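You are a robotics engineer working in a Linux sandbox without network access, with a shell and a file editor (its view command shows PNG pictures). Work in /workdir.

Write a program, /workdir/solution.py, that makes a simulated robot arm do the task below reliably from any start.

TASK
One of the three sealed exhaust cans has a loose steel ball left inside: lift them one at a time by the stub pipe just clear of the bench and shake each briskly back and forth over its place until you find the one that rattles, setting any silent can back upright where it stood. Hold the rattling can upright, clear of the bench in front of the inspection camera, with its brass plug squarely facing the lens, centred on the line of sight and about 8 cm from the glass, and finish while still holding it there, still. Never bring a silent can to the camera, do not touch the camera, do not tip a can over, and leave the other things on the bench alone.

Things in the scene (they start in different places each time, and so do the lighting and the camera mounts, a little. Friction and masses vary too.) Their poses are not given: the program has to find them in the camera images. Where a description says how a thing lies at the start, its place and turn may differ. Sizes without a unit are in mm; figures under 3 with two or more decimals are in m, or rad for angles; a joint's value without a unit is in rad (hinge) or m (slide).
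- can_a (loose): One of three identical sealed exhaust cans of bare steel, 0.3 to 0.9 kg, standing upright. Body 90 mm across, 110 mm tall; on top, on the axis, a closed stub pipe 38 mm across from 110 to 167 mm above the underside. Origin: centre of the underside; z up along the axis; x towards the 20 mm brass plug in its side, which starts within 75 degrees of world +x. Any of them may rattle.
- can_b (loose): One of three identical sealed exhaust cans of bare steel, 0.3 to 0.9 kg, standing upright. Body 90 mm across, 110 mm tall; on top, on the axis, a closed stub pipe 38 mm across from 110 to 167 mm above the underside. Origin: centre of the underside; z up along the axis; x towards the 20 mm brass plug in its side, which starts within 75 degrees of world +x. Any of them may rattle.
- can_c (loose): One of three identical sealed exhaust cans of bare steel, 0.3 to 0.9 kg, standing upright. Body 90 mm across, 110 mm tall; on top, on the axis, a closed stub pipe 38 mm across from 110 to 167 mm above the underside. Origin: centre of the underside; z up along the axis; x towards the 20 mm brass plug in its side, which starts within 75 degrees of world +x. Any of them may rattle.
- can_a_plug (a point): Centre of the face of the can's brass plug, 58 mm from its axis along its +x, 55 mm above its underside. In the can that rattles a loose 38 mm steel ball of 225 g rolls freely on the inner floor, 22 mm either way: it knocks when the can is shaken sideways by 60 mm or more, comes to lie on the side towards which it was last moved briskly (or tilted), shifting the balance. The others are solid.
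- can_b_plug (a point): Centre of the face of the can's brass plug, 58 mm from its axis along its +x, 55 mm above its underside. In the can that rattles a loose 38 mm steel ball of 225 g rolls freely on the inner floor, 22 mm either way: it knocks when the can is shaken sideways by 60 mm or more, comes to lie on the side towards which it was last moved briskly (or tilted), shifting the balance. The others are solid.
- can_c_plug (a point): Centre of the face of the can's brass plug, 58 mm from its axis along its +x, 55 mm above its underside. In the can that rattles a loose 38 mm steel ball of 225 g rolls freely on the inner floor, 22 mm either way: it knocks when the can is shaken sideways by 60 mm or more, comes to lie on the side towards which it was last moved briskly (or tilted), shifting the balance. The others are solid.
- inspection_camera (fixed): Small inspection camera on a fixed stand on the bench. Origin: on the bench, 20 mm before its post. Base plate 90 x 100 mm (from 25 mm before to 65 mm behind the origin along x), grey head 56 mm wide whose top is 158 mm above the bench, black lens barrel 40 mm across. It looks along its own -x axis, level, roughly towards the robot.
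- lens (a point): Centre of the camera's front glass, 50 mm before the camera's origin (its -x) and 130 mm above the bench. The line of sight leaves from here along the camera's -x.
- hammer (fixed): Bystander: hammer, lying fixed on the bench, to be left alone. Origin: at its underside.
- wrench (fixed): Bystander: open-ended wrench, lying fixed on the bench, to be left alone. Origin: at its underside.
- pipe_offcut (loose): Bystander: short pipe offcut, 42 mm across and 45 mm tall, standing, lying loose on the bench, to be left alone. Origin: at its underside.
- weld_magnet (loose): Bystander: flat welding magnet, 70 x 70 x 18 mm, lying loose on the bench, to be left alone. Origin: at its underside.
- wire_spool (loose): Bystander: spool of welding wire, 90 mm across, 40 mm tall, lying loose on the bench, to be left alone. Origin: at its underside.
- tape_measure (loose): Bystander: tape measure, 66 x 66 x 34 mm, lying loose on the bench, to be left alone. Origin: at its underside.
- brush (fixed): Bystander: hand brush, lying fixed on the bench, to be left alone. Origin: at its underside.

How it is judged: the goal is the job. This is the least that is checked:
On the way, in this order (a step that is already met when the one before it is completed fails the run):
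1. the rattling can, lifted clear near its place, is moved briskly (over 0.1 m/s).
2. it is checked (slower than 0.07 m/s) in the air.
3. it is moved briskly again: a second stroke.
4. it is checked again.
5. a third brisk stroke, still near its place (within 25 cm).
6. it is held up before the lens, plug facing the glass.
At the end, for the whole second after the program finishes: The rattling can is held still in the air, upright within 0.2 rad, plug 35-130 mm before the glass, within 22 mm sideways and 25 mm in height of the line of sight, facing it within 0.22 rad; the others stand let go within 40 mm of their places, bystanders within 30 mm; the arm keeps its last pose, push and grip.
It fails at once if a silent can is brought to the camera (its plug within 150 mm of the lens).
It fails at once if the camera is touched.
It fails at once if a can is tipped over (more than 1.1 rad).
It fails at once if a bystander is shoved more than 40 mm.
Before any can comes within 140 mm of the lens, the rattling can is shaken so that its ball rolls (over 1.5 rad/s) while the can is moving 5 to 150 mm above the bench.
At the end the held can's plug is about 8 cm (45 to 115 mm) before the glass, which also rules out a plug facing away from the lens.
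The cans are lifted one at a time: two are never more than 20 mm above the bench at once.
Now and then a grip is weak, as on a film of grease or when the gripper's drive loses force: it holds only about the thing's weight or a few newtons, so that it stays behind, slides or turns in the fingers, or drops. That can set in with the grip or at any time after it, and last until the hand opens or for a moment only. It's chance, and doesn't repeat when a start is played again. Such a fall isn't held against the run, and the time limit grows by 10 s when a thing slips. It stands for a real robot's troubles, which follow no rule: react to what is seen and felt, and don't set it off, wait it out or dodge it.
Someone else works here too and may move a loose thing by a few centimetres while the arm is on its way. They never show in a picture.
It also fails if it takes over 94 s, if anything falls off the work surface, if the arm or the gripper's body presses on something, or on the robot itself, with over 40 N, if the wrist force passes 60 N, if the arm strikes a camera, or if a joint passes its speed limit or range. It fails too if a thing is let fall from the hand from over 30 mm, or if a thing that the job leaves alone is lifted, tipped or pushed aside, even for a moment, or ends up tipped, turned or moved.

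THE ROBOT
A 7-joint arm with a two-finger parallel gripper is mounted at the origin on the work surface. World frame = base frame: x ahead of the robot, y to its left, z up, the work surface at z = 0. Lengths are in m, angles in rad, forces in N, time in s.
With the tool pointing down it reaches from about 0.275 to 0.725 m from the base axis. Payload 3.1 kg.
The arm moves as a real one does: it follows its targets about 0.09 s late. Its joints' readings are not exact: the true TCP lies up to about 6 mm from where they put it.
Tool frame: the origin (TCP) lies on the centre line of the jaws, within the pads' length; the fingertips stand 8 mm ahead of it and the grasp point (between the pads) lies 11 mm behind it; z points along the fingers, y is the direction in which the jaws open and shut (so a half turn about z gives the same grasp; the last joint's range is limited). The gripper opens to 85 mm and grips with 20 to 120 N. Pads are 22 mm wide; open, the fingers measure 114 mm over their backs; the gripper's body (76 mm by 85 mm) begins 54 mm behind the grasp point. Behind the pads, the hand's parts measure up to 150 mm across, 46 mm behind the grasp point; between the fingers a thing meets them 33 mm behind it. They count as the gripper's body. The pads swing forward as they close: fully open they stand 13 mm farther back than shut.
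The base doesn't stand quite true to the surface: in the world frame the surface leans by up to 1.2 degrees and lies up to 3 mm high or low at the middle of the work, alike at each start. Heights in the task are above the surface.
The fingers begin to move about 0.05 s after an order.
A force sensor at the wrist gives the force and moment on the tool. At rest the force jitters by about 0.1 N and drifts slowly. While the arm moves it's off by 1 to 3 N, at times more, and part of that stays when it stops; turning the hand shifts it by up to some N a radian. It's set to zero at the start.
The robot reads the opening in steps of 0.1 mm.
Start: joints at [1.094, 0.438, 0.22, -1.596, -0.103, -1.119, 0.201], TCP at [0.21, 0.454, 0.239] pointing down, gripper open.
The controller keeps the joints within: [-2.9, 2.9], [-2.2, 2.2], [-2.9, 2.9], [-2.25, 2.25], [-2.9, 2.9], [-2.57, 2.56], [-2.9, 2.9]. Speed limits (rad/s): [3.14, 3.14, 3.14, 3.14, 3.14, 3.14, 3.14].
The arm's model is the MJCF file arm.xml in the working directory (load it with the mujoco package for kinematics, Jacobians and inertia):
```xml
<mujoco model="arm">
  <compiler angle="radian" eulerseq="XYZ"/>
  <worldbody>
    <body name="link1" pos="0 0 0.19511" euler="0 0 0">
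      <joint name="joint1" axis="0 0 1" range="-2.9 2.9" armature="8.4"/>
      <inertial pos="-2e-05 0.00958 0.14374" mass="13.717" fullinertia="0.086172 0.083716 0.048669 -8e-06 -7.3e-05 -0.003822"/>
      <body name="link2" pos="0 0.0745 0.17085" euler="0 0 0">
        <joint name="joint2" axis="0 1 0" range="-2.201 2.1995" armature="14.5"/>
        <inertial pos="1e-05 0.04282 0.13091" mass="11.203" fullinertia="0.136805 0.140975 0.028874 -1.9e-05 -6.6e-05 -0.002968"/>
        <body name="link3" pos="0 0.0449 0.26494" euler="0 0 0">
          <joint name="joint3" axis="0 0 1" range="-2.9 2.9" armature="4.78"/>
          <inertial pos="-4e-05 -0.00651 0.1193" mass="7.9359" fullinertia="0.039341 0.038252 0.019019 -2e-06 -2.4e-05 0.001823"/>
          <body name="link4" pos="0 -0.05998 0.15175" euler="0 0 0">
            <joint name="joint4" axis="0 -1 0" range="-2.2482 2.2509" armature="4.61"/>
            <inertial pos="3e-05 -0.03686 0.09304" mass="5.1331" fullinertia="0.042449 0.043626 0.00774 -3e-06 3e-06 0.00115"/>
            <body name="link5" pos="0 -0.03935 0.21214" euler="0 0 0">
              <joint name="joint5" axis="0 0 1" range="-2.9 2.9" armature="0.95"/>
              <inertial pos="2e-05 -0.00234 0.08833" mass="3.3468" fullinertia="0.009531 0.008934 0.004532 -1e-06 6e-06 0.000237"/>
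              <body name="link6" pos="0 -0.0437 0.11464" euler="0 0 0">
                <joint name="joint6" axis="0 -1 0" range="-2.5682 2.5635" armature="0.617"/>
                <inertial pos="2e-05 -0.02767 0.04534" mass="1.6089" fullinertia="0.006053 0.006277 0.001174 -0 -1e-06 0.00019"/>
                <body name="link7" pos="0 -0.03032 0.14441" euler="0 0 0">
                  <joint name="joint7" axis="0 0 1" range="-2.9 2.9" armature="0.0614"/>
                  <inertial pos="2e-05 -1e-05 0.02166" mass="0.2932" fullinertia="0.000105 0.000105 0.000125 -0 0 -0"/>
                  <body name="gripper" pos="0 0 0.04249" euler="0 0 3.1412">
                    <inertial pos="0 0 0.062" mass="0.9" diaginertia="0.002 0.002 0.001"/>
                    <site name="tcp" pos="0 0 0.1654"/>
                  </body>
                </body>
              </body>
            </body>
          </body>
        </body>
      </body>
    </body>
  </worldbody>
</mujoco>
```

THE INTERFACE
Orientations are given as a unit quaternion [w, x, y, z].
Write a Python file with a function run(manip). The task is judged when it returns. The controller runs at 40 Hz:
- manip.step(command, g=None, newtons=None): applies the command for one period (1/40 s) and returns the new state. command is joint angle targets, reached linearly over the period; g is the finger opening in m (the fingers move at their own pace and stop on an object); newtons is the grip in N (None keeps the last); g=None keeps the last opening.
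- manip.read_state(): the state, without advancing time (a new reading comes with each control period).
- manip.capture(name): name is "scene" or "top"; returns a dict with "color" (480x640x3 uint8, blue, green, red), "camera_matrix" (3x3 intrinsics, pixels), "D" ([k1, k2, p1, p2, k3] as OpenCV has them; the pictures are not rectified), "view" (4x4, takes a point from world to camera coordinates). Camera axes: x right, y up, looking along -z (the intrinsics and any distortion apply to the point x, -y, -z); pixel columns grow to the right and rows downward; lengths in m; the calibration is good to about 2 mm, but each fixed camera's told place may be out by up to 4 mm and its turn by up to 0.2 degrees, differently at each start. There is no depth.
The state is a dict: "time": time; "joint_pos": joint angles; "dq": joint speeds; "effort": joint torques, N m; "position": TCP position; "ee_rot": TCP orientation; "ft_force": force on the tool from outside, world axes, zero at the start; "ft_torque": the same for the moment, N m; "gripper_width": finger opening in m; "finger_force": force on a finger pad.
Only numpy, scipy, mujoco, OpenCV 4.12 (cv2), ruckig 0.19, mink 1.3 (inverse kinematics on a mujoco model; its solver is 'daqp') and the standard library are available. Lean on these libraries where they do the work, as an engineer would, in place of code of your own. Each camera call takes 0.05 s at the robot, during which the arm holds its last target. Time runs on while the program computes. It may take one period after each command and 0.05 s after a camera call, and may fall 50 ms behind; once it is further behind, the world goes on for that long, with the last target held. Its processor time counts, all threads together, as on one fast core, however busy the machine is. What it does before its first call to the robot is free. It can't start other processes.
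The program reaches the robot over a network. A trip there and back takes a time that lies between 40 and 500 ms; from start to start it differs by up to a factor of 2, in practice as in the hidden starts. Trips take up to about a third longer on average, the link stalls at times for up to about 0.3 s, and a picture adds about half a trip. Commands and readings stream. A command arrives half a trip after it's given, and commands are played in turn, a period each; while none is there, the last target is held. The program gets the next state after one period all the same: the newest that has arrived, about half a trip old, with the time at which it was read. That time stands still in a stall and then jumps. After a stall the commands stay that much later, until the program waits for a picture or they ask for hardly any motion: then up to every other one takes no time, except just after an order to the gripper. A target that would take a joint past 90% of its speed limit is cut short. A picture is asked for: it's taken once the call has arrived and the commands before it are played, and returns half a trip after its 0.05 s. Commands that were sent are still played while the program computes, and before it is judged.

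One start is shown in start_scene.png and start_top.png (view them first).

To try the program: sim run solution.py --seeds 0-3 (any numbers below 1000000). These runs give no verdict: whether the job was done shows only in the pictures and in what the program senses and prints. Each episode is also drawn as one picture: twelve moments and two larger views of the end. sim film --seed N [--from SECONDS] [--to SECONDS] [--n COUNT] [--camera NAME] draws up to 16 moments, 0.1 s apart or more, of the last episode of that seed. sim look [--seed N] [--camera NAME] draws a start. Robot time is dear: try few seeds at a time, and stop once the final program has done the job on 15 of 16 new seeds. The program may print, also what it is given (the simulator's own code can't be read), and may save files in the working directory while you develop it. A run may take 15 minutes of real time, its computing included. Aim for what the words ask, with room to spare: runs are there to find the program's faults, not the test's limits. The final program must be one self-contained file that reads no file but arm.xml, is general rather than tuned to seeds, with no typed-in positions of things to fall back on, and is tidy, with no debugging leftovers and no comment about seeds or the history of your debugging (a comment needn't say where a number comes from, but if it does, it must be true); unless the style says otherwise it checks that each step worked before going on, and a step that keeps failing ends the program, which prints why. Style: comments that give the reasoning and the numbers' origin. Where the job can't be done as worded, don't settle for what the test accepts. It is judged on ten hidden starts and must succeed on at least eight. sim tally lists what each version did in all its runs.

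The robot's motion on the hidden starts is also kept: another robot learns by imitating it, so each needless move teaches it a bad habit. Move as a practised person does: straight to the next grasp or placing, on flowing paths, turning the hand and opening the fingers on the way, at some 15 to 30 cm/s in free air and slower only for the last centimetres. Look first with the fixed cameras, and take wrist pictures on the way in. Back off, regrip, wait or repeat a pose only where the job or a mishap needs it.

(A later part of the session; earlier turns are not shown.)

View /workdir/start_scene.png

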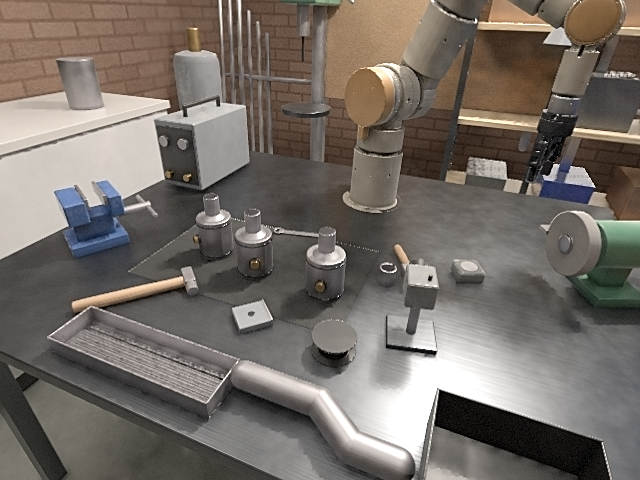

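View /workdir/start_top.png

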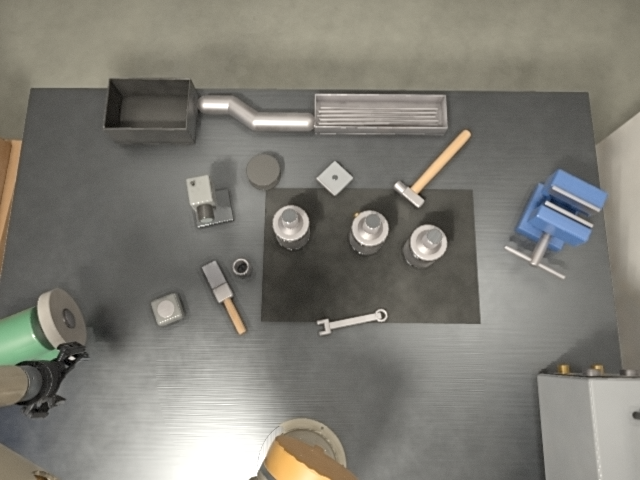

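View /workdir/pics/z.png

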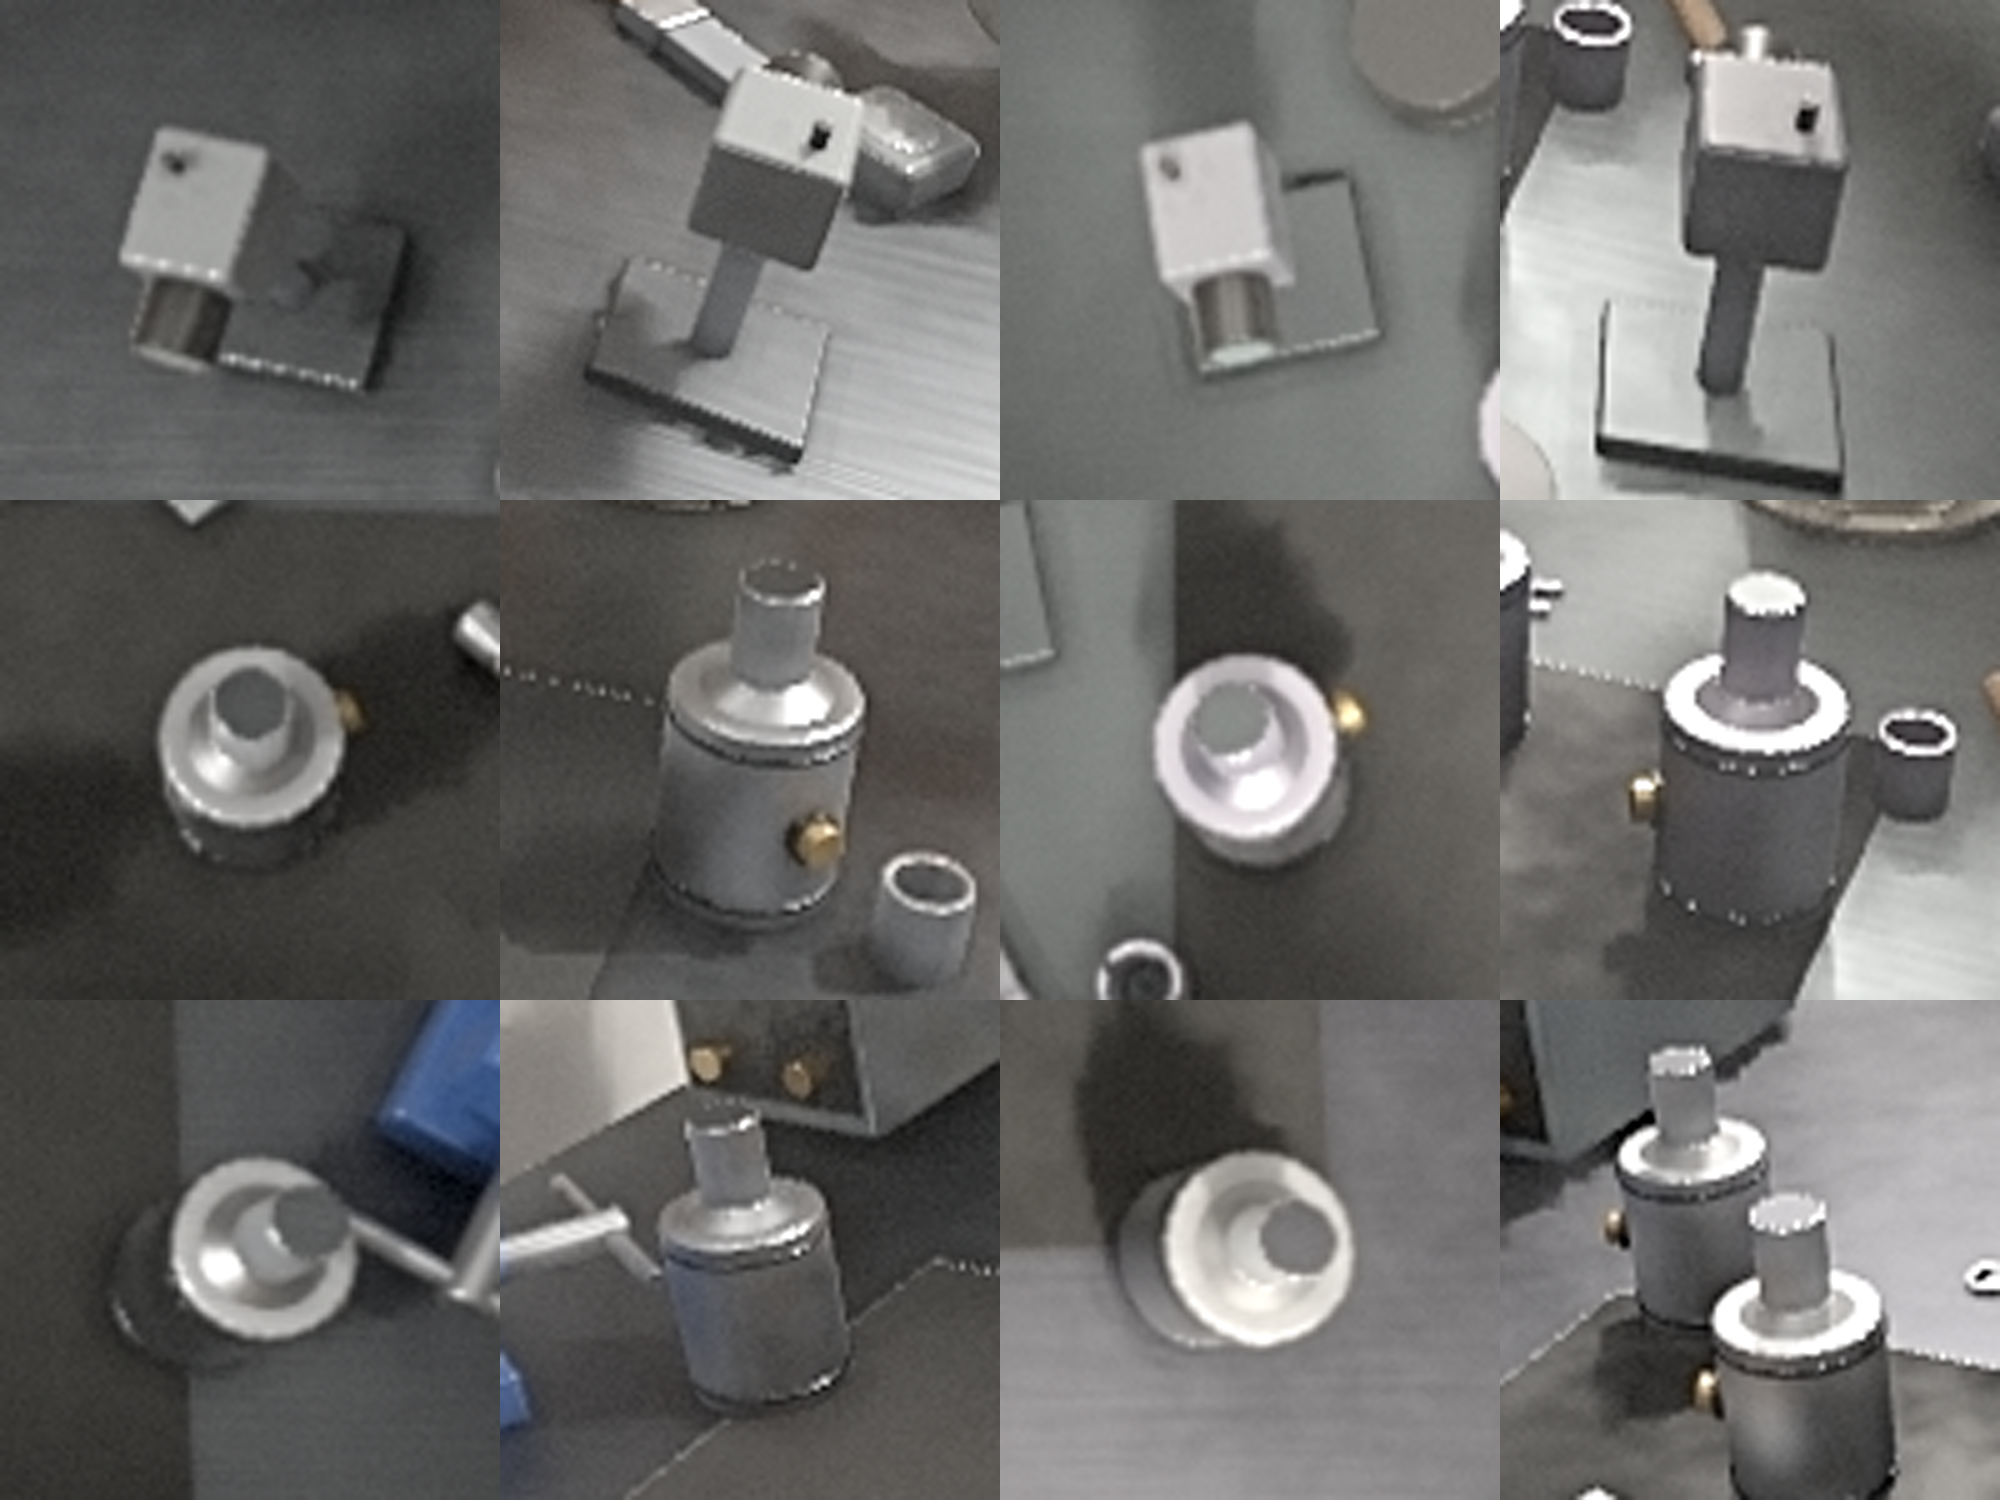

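```bash
cd /workdir; cat > dev/vis.py <<'E'
import numpy as np, cv2
from scipy.optimize import least_squares
from scipy.ndimage import map_coordinates
cv2.setNumThreads(1)

CAN_R, CAN_H = 0.045, 0.110
STUB_R, STUB_TOP = 0.019, 0.167
PLUG_OUT, PLUG_Z, PLUG_R = 0.058, 0.055, 0.010
LENS_X, LENS_Z, BARREL_R = -0.050, 0.130, 0.020
HEAD = [-0.015, 0.055, 0.028, 0.102, 0.158]
PLATE = [-0.025, 0.065, 0.050, 0.010]
UP = np.array([0.0, 0.0, 1.0])

def rot_z(a):
    c, s = np.cos(a), np.sin(a)
    return np.array([[c, -s, 0], [s, c, 0], [0, 0, 1.0]])

class Picture:
    def __init__(self, shot):
        self.bgr = shot["color"]
        self.K, self.D = shot["camera_matrix"], np.asarray(shot["D"], float)
        flip = np.diag([1.0, -1.0, -1.0])
        self.R, self.t = flip @ shot["view"][:3, :3], flip @ shot["view"][:3, 3]
        self.eye = -self.R.T @ self.t
        self.grey = cv2.GaussianBlur(cv2.cvtColor(self.bgr, cv2.COLOR_BGR2GRAY).astype(np.float32), (0, 0), 0.7)
        self.gx = cv2.Sobel(self.grey, cv2.CV_32F, 1, 0, scale=1 / 8)
        self.gy = cv2.Sobel(self.grey, cv2.CV_32F, 0, 1, scale=1 / 8)

    def project(self, pts):
        c = pts @ self.R.T + self.t
        x, y = c[..., 0] / c[..., 2], c[..., 1] / c[..., 2]
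        k1, k2, p1, p2, k3 = self.D
        r2 = x * x + y * y
        radial = 1 + r2 * (k1 + r2 * (k2 + r2 * k3))
        u = x * radial + 2 * p1 * x * y + p2 * (r2 + 2 * x * x)
        v = y * radial + 2 * p2 * x * y + p1 * (r2 + 2 * y * y)
        return np.stack([self.K[0, 0] * u + self.K[0, 2], self.K[1, 1] * v + self.K[1, 2]], -1)

    def normals(self, pts, tangents):
        d = self.project(pts + 1e-3 * tangents) - self.project(pts)
        d /= np.linalg.norm(d, axis=-1, keepdims=True) + 1e-12
        return np.stack([-d[..., 1], d[..., 0]], -1)

    def gradient(self, uv):
        uv = uv.astype(np.float32)
        return sample(self.gx, uv), sample(self.gy, uv)

    def support(self, uv, n, soft=5.0):
        gx, gy = self.gradient(uv)
        across, along = gx * n[..., 0] + gy * n[..., 1], gx * n[..., 1] - gy * n[..., 0]
        return ((np.abs(across) - np.abs(along)) / (np.hypot(gx, gy) + soft)).mean(-1)

def sample(img, uv):
    return cv2.remap(img, uv.astype(np.float32), None, cv2.INTER_LINEAR)

def arc(r, z, a0, a1, n):
    a = a0 + (a1 - a0) * (np.arange(n) + 0.5) / n
    c, s = np.cos(a), np.sin(a)
    return np.c_[r * c, r * s, np.full(n, z)], np.c_[-s, c, np.zeros(n)]

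def line(a, b, n):
    a, b = np.asarray(a, float), np.asarray(b, float)
    s = np.linspace(0.1, 0.9, n)[:, None]
    return a + s * (b - a), np.tile((b - a) / np.linalg.norm(b - a), (n, 1))

def join(parts):
    return np.vstack([p for p, _ in parts]), np.vstack([t for _, t in parts])

def can_outline(eye):
    """eye relative to can origin"""
    az = np.arctan2(eye[1], eye[0])
    steep = eye[2] > 1.5 * np.hypot(eye[0], eye[1])
    parts = [arc(STUB_R, STUB_TOP, 0, 2 * np.pi, 16)]
    if steep:
        parts += [arc(CAN_R, CAN_H, 0, 2 * np.pi, 40)]
    else:
        parts += [arc(CAN_R, CAN_H, az - 2.55, az + 2.55, 32), arc(CAN_R, 0.001, az - 1.3, az + 1.3, 10)]
        for side in (-1, 1):
            u = rot_z(az + side * np.pi / 2)[:, 0]
            parts += [line(CAN_R * u, CAN_R * u + CAN_H * UP, 12),
                      line(STUB_R * u + 0.12 * UP, STUB_R * u + STUB_TOP * UP, 7)]
    return join(parts)

def camera_outline(eye):
    x0, x1, w, z0, z1 = HEAD
    parts = []
    def box(x0, x1, w, z0, z1, n, sides=True):
        c = [(x0, -w), (x1, -w), (x1, w), (x0, w)]
        seen = [eye[1] < -w, eye[0] > x1, eye[1] > w, eye[0] < x0]
        for i in range(4):
            a, b = c[i], c[(i + 1) % 4]
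            parts.append(line((*a, z1), (*b, z1), n))
            if sides and seen[i]:
                parts.append(line((*a, z0), (*b, z0), n // 2))
            if sides and seen[i] != seen[i - 1]:
                parts.append(line((*a, z0), (*a, z1), n // 2))
    box(x0, x1, w, z0, z1, 12)
    n_head = sum(len(p) for p, _ in parts)
    box(*PLATE[:3], 0, PLATE[3], 10, sides=False)
    if eye[0] < x0:
        side = np.cross([1, 0, 0], eye - LENS_Z * UP); side *= BARREL_R / np.linalg.norm(side)
        for s in (-side, side):
            parts.append(line(s + [LENS_X, 0, LENS_Z], s + [x0 - 0.005, 0, LENS_Z], 5))
    p, t = join(parts)
    # hidden behind head
    lo, hi = np.array([LENS_X, -w, z0]), np.array([x1, w, z1])
    a, b = (lo - p) / (eye - p), (hi - p) / (eye - p)
    hidden = (np.minimum(a, b).max(1) < np.maximum(a, b).min(1)) & (p[:, 2] < 0.05)
    return p[~hidden], t[~hidden]

def grid(half, step):
    s = np.arange(-half, half + step / 2, step)
    x, y = np.meshgrid(s, s, indexing="ij")
    return np.c_[x.ravel(), y.ravel(), np.zeros(x.size)]

CELL = 0.0025
XS, YS = np.arange(0.22, 0.85, CELL), np.arange(-0.56, 0.56, CELL)
def level_edges(pic, z):
    x, y = np.meshgrid(XS, YS, indexing="ij")
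    flat = sample(pic.grey, pic.project(np.stack([x, y, np.full_like(x, z)], -1)))
    gx, gy = cv2.Sobel(flat, cv2.CV_32F, 0, 1, scale=1 / 8), cv2.Sobel(flat, cv2.CV_32F, 1, 0, scale=1 / 8)
    norm = gx * gx + gy * gy + 36
    return (gx * gx - gy * gy) / norm, 2 * gx * gy / norm

def match_level(edges, pts, tangents):
    half = int(np.abs(pts[:, :2]).max() / CELL) + 2
    i, j = (np.round(pts[:, :2] / CELL).astype(int) + half).T
    turn = 2 * np.arctan2(tangents[:, 1], tangents[:, 0]) + np.pi
    score = 0
    for e, w in zip(edges, (np.cos(turn), np.sin(turn))):
        k = np.zeros((2 * half + 1,) * 2, np.float32)
        np.add.at(k, (i, j), w / len(pts))
        score = score + cv2.filter2D(e, -1, k)
    return score

def peaks(score, n, apart):
    score = score.copy()
    for _ in range(n):
        i, j = np.unravel_index(score.argmax(), score.shape)
        yield i, j, score[i, j]
        cv2.circle(score, (int(j), int(i)), int(apart / CELL), -9, -1)

def outline_support(pics, outline, origin, yaw, shifts, soft=5.0):
    R = rot_z(yaw)
    total = 0
    for pic in pics:
        p, t = outline(R.T @ (pic.eye - origin))
        p, t = p @ R.T + origin, t @ R.T
        total = total + pic.support(pic.project(p + shifts[:, None]), pic.normals(p, t), soft)
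    return total / len(pics)

def fit_place(pics, outline, origin, half, yaw=0.0, step=0.003):
    for h, s, soft in ((half, step, 5), (step, step / 4, 15)):
        shifts = grid(h, s)
        score = outline_support(pics, outline, origin, yaw, shifts, soft)
        origin = origin + shifts[score.argmax()]
    return origin, outline_support(pics, outline, origin, yaw, np.zeros((1, 3)))[0]

def find_cans(top, scene):
    score = match_level(level_edges(top, CAN_H), *arc(CAN_R, 0, 0, 2 * np.pi, 120)) + 0.5*match_level(level_edges(top, STUB_TOP), *arc(STUB_R, 0, 0, 2 * np.pi, 48))
    out = []
    for i, j, s in peaks(score, 6, 0.06):
        a, sa = fit_place([top], can_outline, np.array([XS[i], YS[j], 0]), 0.006)
        b, sb = fit_place([scene], can_outline, a, 0.024)
        out.append((a, b, s, sa, sb))
    return out

def find_camera(top, scene):
    edges = level_edges(top, HEAD[4])
    x0, x1, w = HEAD[:3]
    c = [(x0, -w, 0), (x1, -w, 0), (x1, w, 0), (x0, w, 0)]
    p, t = join([line(c[i - 1], c[i], 24) for i in range(4)])
    yaws = np.arange(-0.9, 0.91, 0.15)
    scores = np.array([match_level(edges, p @ rot_z(a).T, t @ rot_z(a).T) for a in yaws])
    out = []
    for i, j, s in peaks(scores.max(0), 6, 0.04):
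        yaw = yaws[scores[:, i, j].argmax()]
        a, sa = fit_place([top], camera_outline, np.array([XS[i], YS[j], 0]), 0.006, yaw)
        b, sb = fit_place([scene], camera_outline, a, 0.018, yaw)
        out.append((a, b, yaw, s, sa, sb))
    return out
E
cat > dev/t1.py <<'E'
import sys,pickle,time; sys.path.insert(0,'dev')
from vis import *
np.set_printoptions(precision=4,suppress=True,linewidth=170)
tiles=[]
def tile(pic,outline,o,yaw,r=50):
    R=rot_z(yaw);p,t=outline(R.T@(pic.eye-o));uv=pic.project(p@R.T+o);c=pic.project(o+[0,0,.08]).astype(int)
    im=cv2.resize(cv2.getRectSubPix(pic.bgr,(2*r+1,2*r+1),(float(c[0]),float(c[1]))),None,fx=4,fy=4,interpolation=cv2.INTER_CUBIC)
    for q in uv: cv2.circle(im,tuple(np.round((q-c+r+.5)*4-.5).astype(int).tolist()),1,(0,0,255),-1)
    return im
for s in range(24):
    d=pickle.load(open(f'data/s{s:03d}.pkl','rb')); t0=time.time()
    top,sc=Picture(d['top']),Picture(d['scene'])
    c=find_cans(top,sc); t1=time.time(); k=find_camera(top,sc)
    c.sort(key=lambda r:-r[3]-r[4]); k.sort(key=lambda r:-r[4]-r[5])
    print(s,round(t1-t0,2),round(time.time()-t1,2),top.eye,sc.eye)
    for r in c[:4]: print('   can',r[0][:2],(r[1]-r[0])[:2]*1e3,np.array(r[2:]))
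    for r in k[:2]: print('   cam',r[0][:2],(r[1]-r[0])[:2]*1e3,np.array(r[2:]))
    if s<4: tiles.append(np.hstack([tile(top,can_outline,c[0][0],0),tile(sc,can_outline,c[0][1],0),tile(top,camera_outline,k[0][0],k[0][2]),tile(sc,camera_outline,k[0][1],k[0][2])]))
cv2.imwrite('pics/z.png',np.vstack(tiles))
E
python dev/t1.py
```

View /workdir/pics/z.png

```text
0 0.09 0.26 [ 0.2494 -0.0301  1.2312] [1.2425 0.2556 0.6047]
   can [0.4743 0.1567] [2.25 0.  ] [1.2596 0.7131 0.4837]
   can [ 0.5458 -0.0333] [-3.  -1.5] [1.18   0.676  0.5186]
   can [ 0.4975 -0.4558] [-9.   -6.75] [1.0081 0.5828 0.5116]
   can [0.3968 0.4267] [-6.   -8.25] [0.6236 0.309  0.0424]
   cam [0.5883 0.3932] [1.5 0. ] [-0.15    0.9259  0.5159  0.4118]
   cam [0.4465 0.1507] [12.75 -1.5 ] [0.     0.6062 0.2802 0.1677]
1 0.09 0.25 [ 0.2514 -0.0104  1.2144] [1.2257 0.2758 0.6065]
   can [ 0.4133 -0.26  ] [11.25 -1.5 ] [1.1617 0.7037 0.4183]
   can [ 0.416 -0.06 ] [11.25 -0.  ] [1.1674 0.6738 0.4439]
   can [ 0.4743 -0.4075] [ 6.  -4.5] [0.9988 0.5938 0.4227]
   can [0.3335 0.4225] [-0.75 22.5 ] [0.6479 0.3548 0.0616]
   cam [0.5223 0.3942] [20.25 -5.25] [0.     0.8815 0.5088 0.41  ]
   cam [0.3158 0.4207] [11.25 21.  ] [-0.15    0.7511  0.3757  0.1427]
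2 0.08 0.21 [ 0.2475 -0.0382  1.2137] [1.2157 0.2801 0.6005]
   can [0.4193 0.0542] [-0.75  0.75] [1.297  0.731  0.5279]
   can [ 0.4668 -0.1408] [-5.25  1.5 ] [1.2214 0.6987 0.4511]
   can [ 0.3908 -0.3358] [-9.   -0.75] [1.271  0.7109 0.4332]
   can [0.7408 0.085 ] [6. 0.] [0.4664 0.3147 0.0963]
   cam [0.59   0.3815] [ 0.   -0.75] [0.     0.5257 0.4864 0.5294]
   cam [ 0.6525 -0.0493] [-12.    12.75] [-0.45    0.8024  0.3567  0.0651]
3 0.07 0.22 [ 0.2762 -0.0413  1.2475] [1.232  0.2795 0.6012]
   can [ 0.3858 -0.2518] [2.25 3.75] [1.1964 0.6734 0.4724]
   can [ 0.3508 -0.4168] [-1.5   2.25] [1.1413 0.6622 0.4767]
   can [0.5908 0.0265] [0.75 3.  ] [1.1954 0.7043 0.4117]
   can [0.4243 0.3475] [18. 27.] [0.8335 0.4168 0.0201]
   cam [0.669  0.2332] [1.5 1.5] [-0.15    0.5901  0.5062  0.4727]
   cam [0.5575 0.009 ] [16.5  6. ] [0.75   0.6055 0.3112 0.1491]
4 0.07 0.21 [ 0.2674 -0.039   1.2396] [1.2558 0.2706 0.5942]
   can [ 0.427  -0.1348] [-12.75  -6.  ] [1.1914 0.6908 0.5359]
   can [ 0.456 -0.366] [-15.75 -12.75] [1.1965 0.6981 0.5275]
   can [0.501  0.0632] [-8.25 -2.25] [1.1343 0.6417 0.5539]
   can [0.7033 0.1332] [26.25  6.75] [0.4551 0.3175 0.2272]
   cam [0.5833 0.2257] [-3.75  1.5 ] [0.15   0.8859 0.5326 0.5387]
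   cam [ 0.6433 -0.0993] [-21. -15.] [0.3    0.8962 0.4629 0.0805]
5 0.07 0.22 [ 0.2538 -0.0303  1.2465] [1.2537 0.2755 0.6019]
   can [0.5075 0.0652] [ 3.75 -0.75] [1.2137 0.6895 0.5576]
   can [ 0.4125 -0.186 ] [ 0.75 -3.  ] [1.1561 0.6631 0.4964]
   can [ 0.51   -0.3528] [ -7.5 -10.5] [1.1481 0.6573 0.4928]
   can [0.4203 0.118 ] [12.75 21.75] [0.5257 0.3015 0.1887]
   cam [0.5818 0.2307] [3. 0.] [0.15   0.9119 0.4984 0.4702]
   cam [ 0.6085 -0.054 ] [4.5  0.75] [-0.75    0.846   0.3692  0.1389]
6 0.07 0.22 [ 0.2469 -0.0264  1.2116] [1.244  0.2819 0.6096]
   can [0.555  0.0492] [-1.5  -2.25] [1.2748 0.7367 0.5396]
   can [ 0.39   -0.4268] [-7.5 -6. ] [1.2042 0.6975 0.5552]
   can [ 0.4825 -0.225 ] [-4.5 -4.5] [1.2012 0.7103 0.4403]
   can [0.6925 0.0892] [27.    2.25] [0.5092 0.3378 0.2027]
   cam [0.665  0.3107] [-3.   -0.75] [-0.15    0.8749  0.514   0.5024]
   cam [0.516 0.056] [18.  -4.5] [-0.45    0.5924  0.2937  0.1799]
7 0.07 0.23 [ 0.2367 -0.0301  1.2224] [1.2184 0.26   0.5808]
   can [ 0.5373 -0.2775] [-8.25  0.  ] [1.2564 0.7344 0.4836]
   can [ 0.44   -0.0475] [0.  4.5] [1.1967 0.6966 0.516 ]
   can [0.5233 0.0882] [3.75 3.75] [1.1009 0.6413 0.5108]
   can [0.6958 0.1125] [24.75 12.  ] [0.5906 0.3756 0.1085]
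   cam [0.5648 0.3715] [6.   3.75] [-0.15    0.8765  0.5034  0.4628]
   cam [0.4873 0.0895] [19.5 -6. ] [-0.3     0.6052  0.3051  0.1375]
8 0.07 0.21 [ 0.25   -0.0148  1.2471] [1.2408 0.2933 0.5994]
   can [ 0.5845 -0.2628] [-3.  -4.5] [1.2885 0.7461 0.5297]
   can [ 0.5468 -0.0443] [3.   0.75] [1.1899 0.7008 0.5478]
   can [ 0.5075 -0.4293] [-9.75 -6.75] [1.1763 0.6886 0.5277]
   can [0.7458 0.1315] [6.75 2.25] [0.4356 0.2961 0.1295]
   cam [0.6465 0.3017] [9.  1.5] [0.3    0.8727 0.549  0.471 ]
   cam [ 0.639 -0.086] [-9.    5.25] [-0.6     0.7524  0.3814  0.1297]
9 0.07 0.22 [ 0.2636 -0.0365  1.2308] [1.2149 0.2746 0.6083]
   can [0.4825 0.0535] [-0.75 -0.  ] [1.2459 0.7275 0.5588]
   can [ 0.5343 -0.1835] [-6.  -1.5] [1.2656 0.7225 0.4954]
   can [ 0.526 -0.341] [-11.25  -3.75] [1.2245 0.7067 0.4919]
   can [ 0.6555 -0.0698] [  7.5 -12. ] [0.4697 0.277  0.1027]
   cam [0.6008 0.3835] [-0.75  0.  ] [0.15   0.9025 0.4782 0.4642]
   cam [0.425  0.3382] [18.75 21.  ] [-0.45    0.7315  0.4099  0.0513]
10 0.07 0.22 [ 0.2463 -0.036   1.2351] [1.2535 0.2667 0.5827]
   can [ 0.5068 -0.1928] [3.75 0.75] [1.1678 0.6742 0.3986]
   can [0.5118 0.0442] [6.   2.25] [1.1573 0.665  0.3743]
   can [ 0.557  -0.3903] [-2.25 -3.  ] [1.0049 0.5998 0.4334]
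   can [ 0.6518 -0.1068] [ 3. -6.] [0.4063 0.2742 0.1244]
   cam [0.5873 0.3482] [6.75 1.5 ] [0.3    0.9084 0.5306 0.4583]
   cam [ 0.6233 -0.0908] [11.25 -2.25] [-0.75    0.8211  0.3464  0.1426]
11 0.07 0.23 [ 0.2624 -0.0287  1.2482] [1.2246 0.2701 0.6137]
   can [ 0.48 -0.22] [-0.75 -7.5 ] [1.2229 0.7004 0.6014]
   can [ 0.5135 -0.0073] [ 2.25 -4.5 ] [1.2275 0.6976 0.5788]
   can [ 0.33   -0.3793] [-3.75 -9.75] [1.2907 0.74   0.4643]
   can [0.7    0.0675] [11.25  6.  ] [0.4727 0.322  0.189 ]
   cam [0.5775 0.3757] [10.5  -3.75] [-0.15    0.856   0.4844  0.4927]
   cam [ 0.6183 -0.0675] [ 12.75 -18.75] [-0.3     0.8184  0.375   0.0698]
12 0.07 0.23 [ 0.2597 -0.0169  1.22  ] [1.2553 0.2839 0.5857]
   can [ 0.3843 -0.201 ] [9. 0.] [1.1868 0.7062 0.5253]
   can [0.6035 0.16  ] [ 9. -3.] [1.2067 0.7253 0.4471]
   can [ 0.3858 -0.365 ] [ 3.75 -2.25] [1.115  0.6782 0.4875]
   can [ 0.6618 -0.0325] [ 24. -18.] [0.4515 0.2652 0.1247]
   cam [0.6393 0.3875] [16.5 -3. ] [0.15   0.8263 0.5015 0.4543]
   cam [ 0.6343 -0.021 ] [ 21.  -19.5] [-0.15    0.7313  0.3469  0.0727]
13 0.08 0.23 [ 0.2741 -0.0202  1.2422] [1.2162 0.286  0.582 ]
   can [ 0.4525 -0.0775] [-6.   -0.75] [1.2576 0.7228 0.4967]
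   can [0.5743 0.0717] [-5.25 -2.25] [1.2731 0.727  0.4799]
   can [ 0.5218 -0.3693] [-18.   -7.5] [1.2714 0.7062 0.4733]
   can [0.4175 0.3605] [18.   14.25] [0.5418 0.3153 0.0326]
   cam [0.6343 0.3847] [ 3.   -5.25] [0.3    0.8016 0.4805 0.3777]
   cam [ 0.495  -0.3498] [-15. -18.] [-0.3     0.508   0.3119  0.152 ]
14 0.06 0.24 [ 0.2798 -0.017   1.2229] [1.2172 0.2927 0.618 ]
   can [ 0.5925 -0.3585] [-4.5  0. ] [1.2025 0.716  0.5037]
   can [0.5458 0.0542] [ 1.5  -0.75] [1.2282 0.6986 0.5074]
   can [ 0.5383 -0.1708] [-1.5  -0.75] [1.1935 0.7211 0.4601]
   can [0.4925 0.1275] [9. 6.] [0.5285 0.3046 0.1114]
   cam [0.6273 0.399 ] [ 3.   -0.75] [0.3    0.8954 0.5862 0.4119]
   cam [ 0.5023 -0.162 ] [ 10.5  -14.25] [0.     0.629  0.3008 0.1461]
15 0.09 0.23 [ 0.2786 -0.0415  1.2409] [1.2251 0.2654 0.5767]
   can [0.435  0.0017] [7.5  3.75] [1.2701 0.7305 0.496 ]
   can [ 0.5115 -0.2568] [-0.75  5.25] [1.1709 0.7067 0.5181]
   can [ 0.4775 -0.4075] [-4.5   5.25] [0.9805 0.6014 0.4411]
   can [0.351  0.3032] [10.5  23.25] [0.5985 0.3141 0.0538]
   cam [0.629 0.335] [8.25 2.25] [0.3    0.8397 0.525  0.5017]
   cam [ 0.6575 -0.0685] [ 21.  -13.5] [-0.6     0.8263  0.4039  0.1217]
16 0.06 0.22 [ 0.2388 -0.0303  1.2121] [1.2284 0.2867 0.5925]
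   can [ 0.5225 -0.2333] [7.5  6.75] [1.2637 0.757  0.5477]
   can [0.4633 0.0147] [12.75  8.25] [1.1428 0.671  0.4702]
   can [ 0.5795 -0.4068] [2.25 5.25] [1.0079 0.5615 0.5556]
   can [0.606  0.2225] [12.    9.75] [0.4567 0.2886 0.1205]
   cam [0.6403 0.2382] [14.25  6.75] [0.3    0.9063 0.5159 0.4477]
   cam [ 0.6468 -0.045 ] [-18.  -3.] [0.15   0.7985 0.3268 0.0955]
17 0.07 0.22 [ 0.2554 -0.0021  1.2426] [1.2248 0.2752 0.5834]
   can [0.5175 0.0217] [7.5  0.75] [1.2262 0.695  0.5324]
   can [ 0.4675 -0.1868] [ 5.25 -3.  ] [1.2075 0.695  0.453 ]
   can [ 0.5048 -0.3725] [ 0. -3.] [1.0297 0.5952 0.4795]
   can [0.4    0.2775] [24.75 16.5 ] [0.7246 0.3853 0.1257]
   cam [0.5543 0.2275] [10.5  -2.25] [-0.15    0.9216  0.4843  0.3964]
   cam [0.381  0.2967] [4.5  6.75] [-0.75    0.6442  0.4014  0.13  ]
18 0.07 0.22 [ 0.2804 -0.0241  1.2343] [1.2505 0.2758 0.6106]
   can [0.5018 0.0117] [4.5  5.25] [1.2524 0.7229 0.5213]
   can [ 0.5475 -0.1043] [2.25 2.25] [1.1937 0.6936 0.4828]
   can [ 0.495  -0.3583] [-1.5   3.75] [1.2248 0.7184 0.4341]
   can [0.705 0.046] [ 6. 27.] [0.5072 0.3293 0.0796]
   cam [0.6285 0.335 ] [15.75  2.25] [-0.15    0.8684  0.5113  0.455 ]
   cam [ 0.5943 -0.0485] [  6. -18.] [0.     0.7882 0.3097 0.1559]
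19 0.08 0.23 [ 0.2707 -0.0297  1.2385] [1.2527 0.2709 0.5958]
   can [ 0.4893 -0.4   ] [-15.  -10.5] [1.0479 0.6353 0.5973]
   can [ 0.4283 -0.129 ] [-7.5 -3. ] [1.1677 0.6652 0.4704]
   can [0.4785 0.001 ] [-2.25 -1.5 ] [1.1262 0.6445 0.4836]
   can [0.6748 0.1172] [11.25  6.  ] [0.4246 0.2985 0.0891]
   cam [0.6183 0.3932] [ 3.75 -2.25] [-0.15    0.8251  0.4999  0.567 ]
   cam [ 0.61   -0.0368] [3.  7.5] [-0.15    0.8098  0.3624  0.1425]
20 0.07 0.22 [ 0.249  -0.0128  1.2538] [1.2203 0.2756 0.5887]
   can [ 0.41   -0.1818] [-4.5   0.75] [1.274  0.7108 0.6299]
   can [0.4675 0.0307] [0.75 3.75] [1.2181 0.7133 0.5209]
   can [ 0.5083 -0.4293] [-12.75  -2.25] [1.1043 0.6555 0.5702]
   can [0.3618 0.3257] [  5.25 -24.  ] [0.6259 0.3702 0.0278]
   cam [0.5833 0.39  ] [ 9.75 -1.5 ] [0.     0.8422 0.503  0.4152]
   cam [ 0.5875 -0.07  ] [18.    3.75] [-0.15    0.9068  0.3405  0.135 ]
21 0.07 0.21 [ 0.2763 -0.0171  1.2512] [1.2506 0.2869 0.5966]
   can [0.5233 0.08  ] [-1.5  -2.25] [1.2347 0.7078 0.4948]
   can [ 0.5218 -0.1983] [-7.5  -3.75] [1.2022 0.7069 0.4809]
   can [ 0.455 -0.396] [-8.25 -6.  ] [1.1524 0.6497 0.4754]
   can [0.6543 0.0825] [ 0.75 10.5 ] [0.5642 0.3606 0.1404]
   cam [0.4978 0.0832] [13.5   3.75] [-0.45    0.6     0.3332  0.1259]
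   cam [ 0.4935 -0.1843] [ 3.   14.25] [-0.9     0.6238  0.2636  0.1809]
22 0.08 0.24 [ 0.2466 -0.0385  1.2258] [1.2527 0.2805 0.6132]
   can [ 0.4918 -0.1515] [0.75 3.75] [1.2364 0.714  0.4917]
   can [ 0.522  -0.3085] [-2.25  2.25] [1.2284 0.7122 0.4934]
   can [0.4915 0.11  ] [5.25 4.5 ] [1.1235 0.6459 0.503 ]
   can [0.6343 0.1475] [-17.25   6.  ] [0.4348 0.325  0.1423]
   cam [ 0.6483 -0.0118] [21. -3.] [-0.45    0.7191  0.3319  0.1041]
   cam [0.455  0.1012] [17.25 18.75] [0.     0.6148 0.3001 0.1032]
23 0.08 0.25 [ 0.2575 -0.0454  1.2186] [1.2464 0.2648 0.5836]
   can [ 0.4865 -0.3775] [-4.5  0. ] [1.1596 0.6945 0.4742]
   can [0.6008 0.0285] [0.   3.75] [1.1812 0.7035 0.4464]
   can [ 0.4608 -0.17  ] [-1.5   3.75] [1.1295 0.6817 0.4344]
   can [0.4458 0.1345] [19.5  -2.25] [0.5147 0.308  0.0369]
   cam [0.6383 0.2525] [0.75 2.25] [-0.15    0.9036  0.5466  0.4528]
   cam [ 0.454  -0.3585] [ 14.25 -10.5 ] [-0.3     0.6446  0.2913  0.1803]
```

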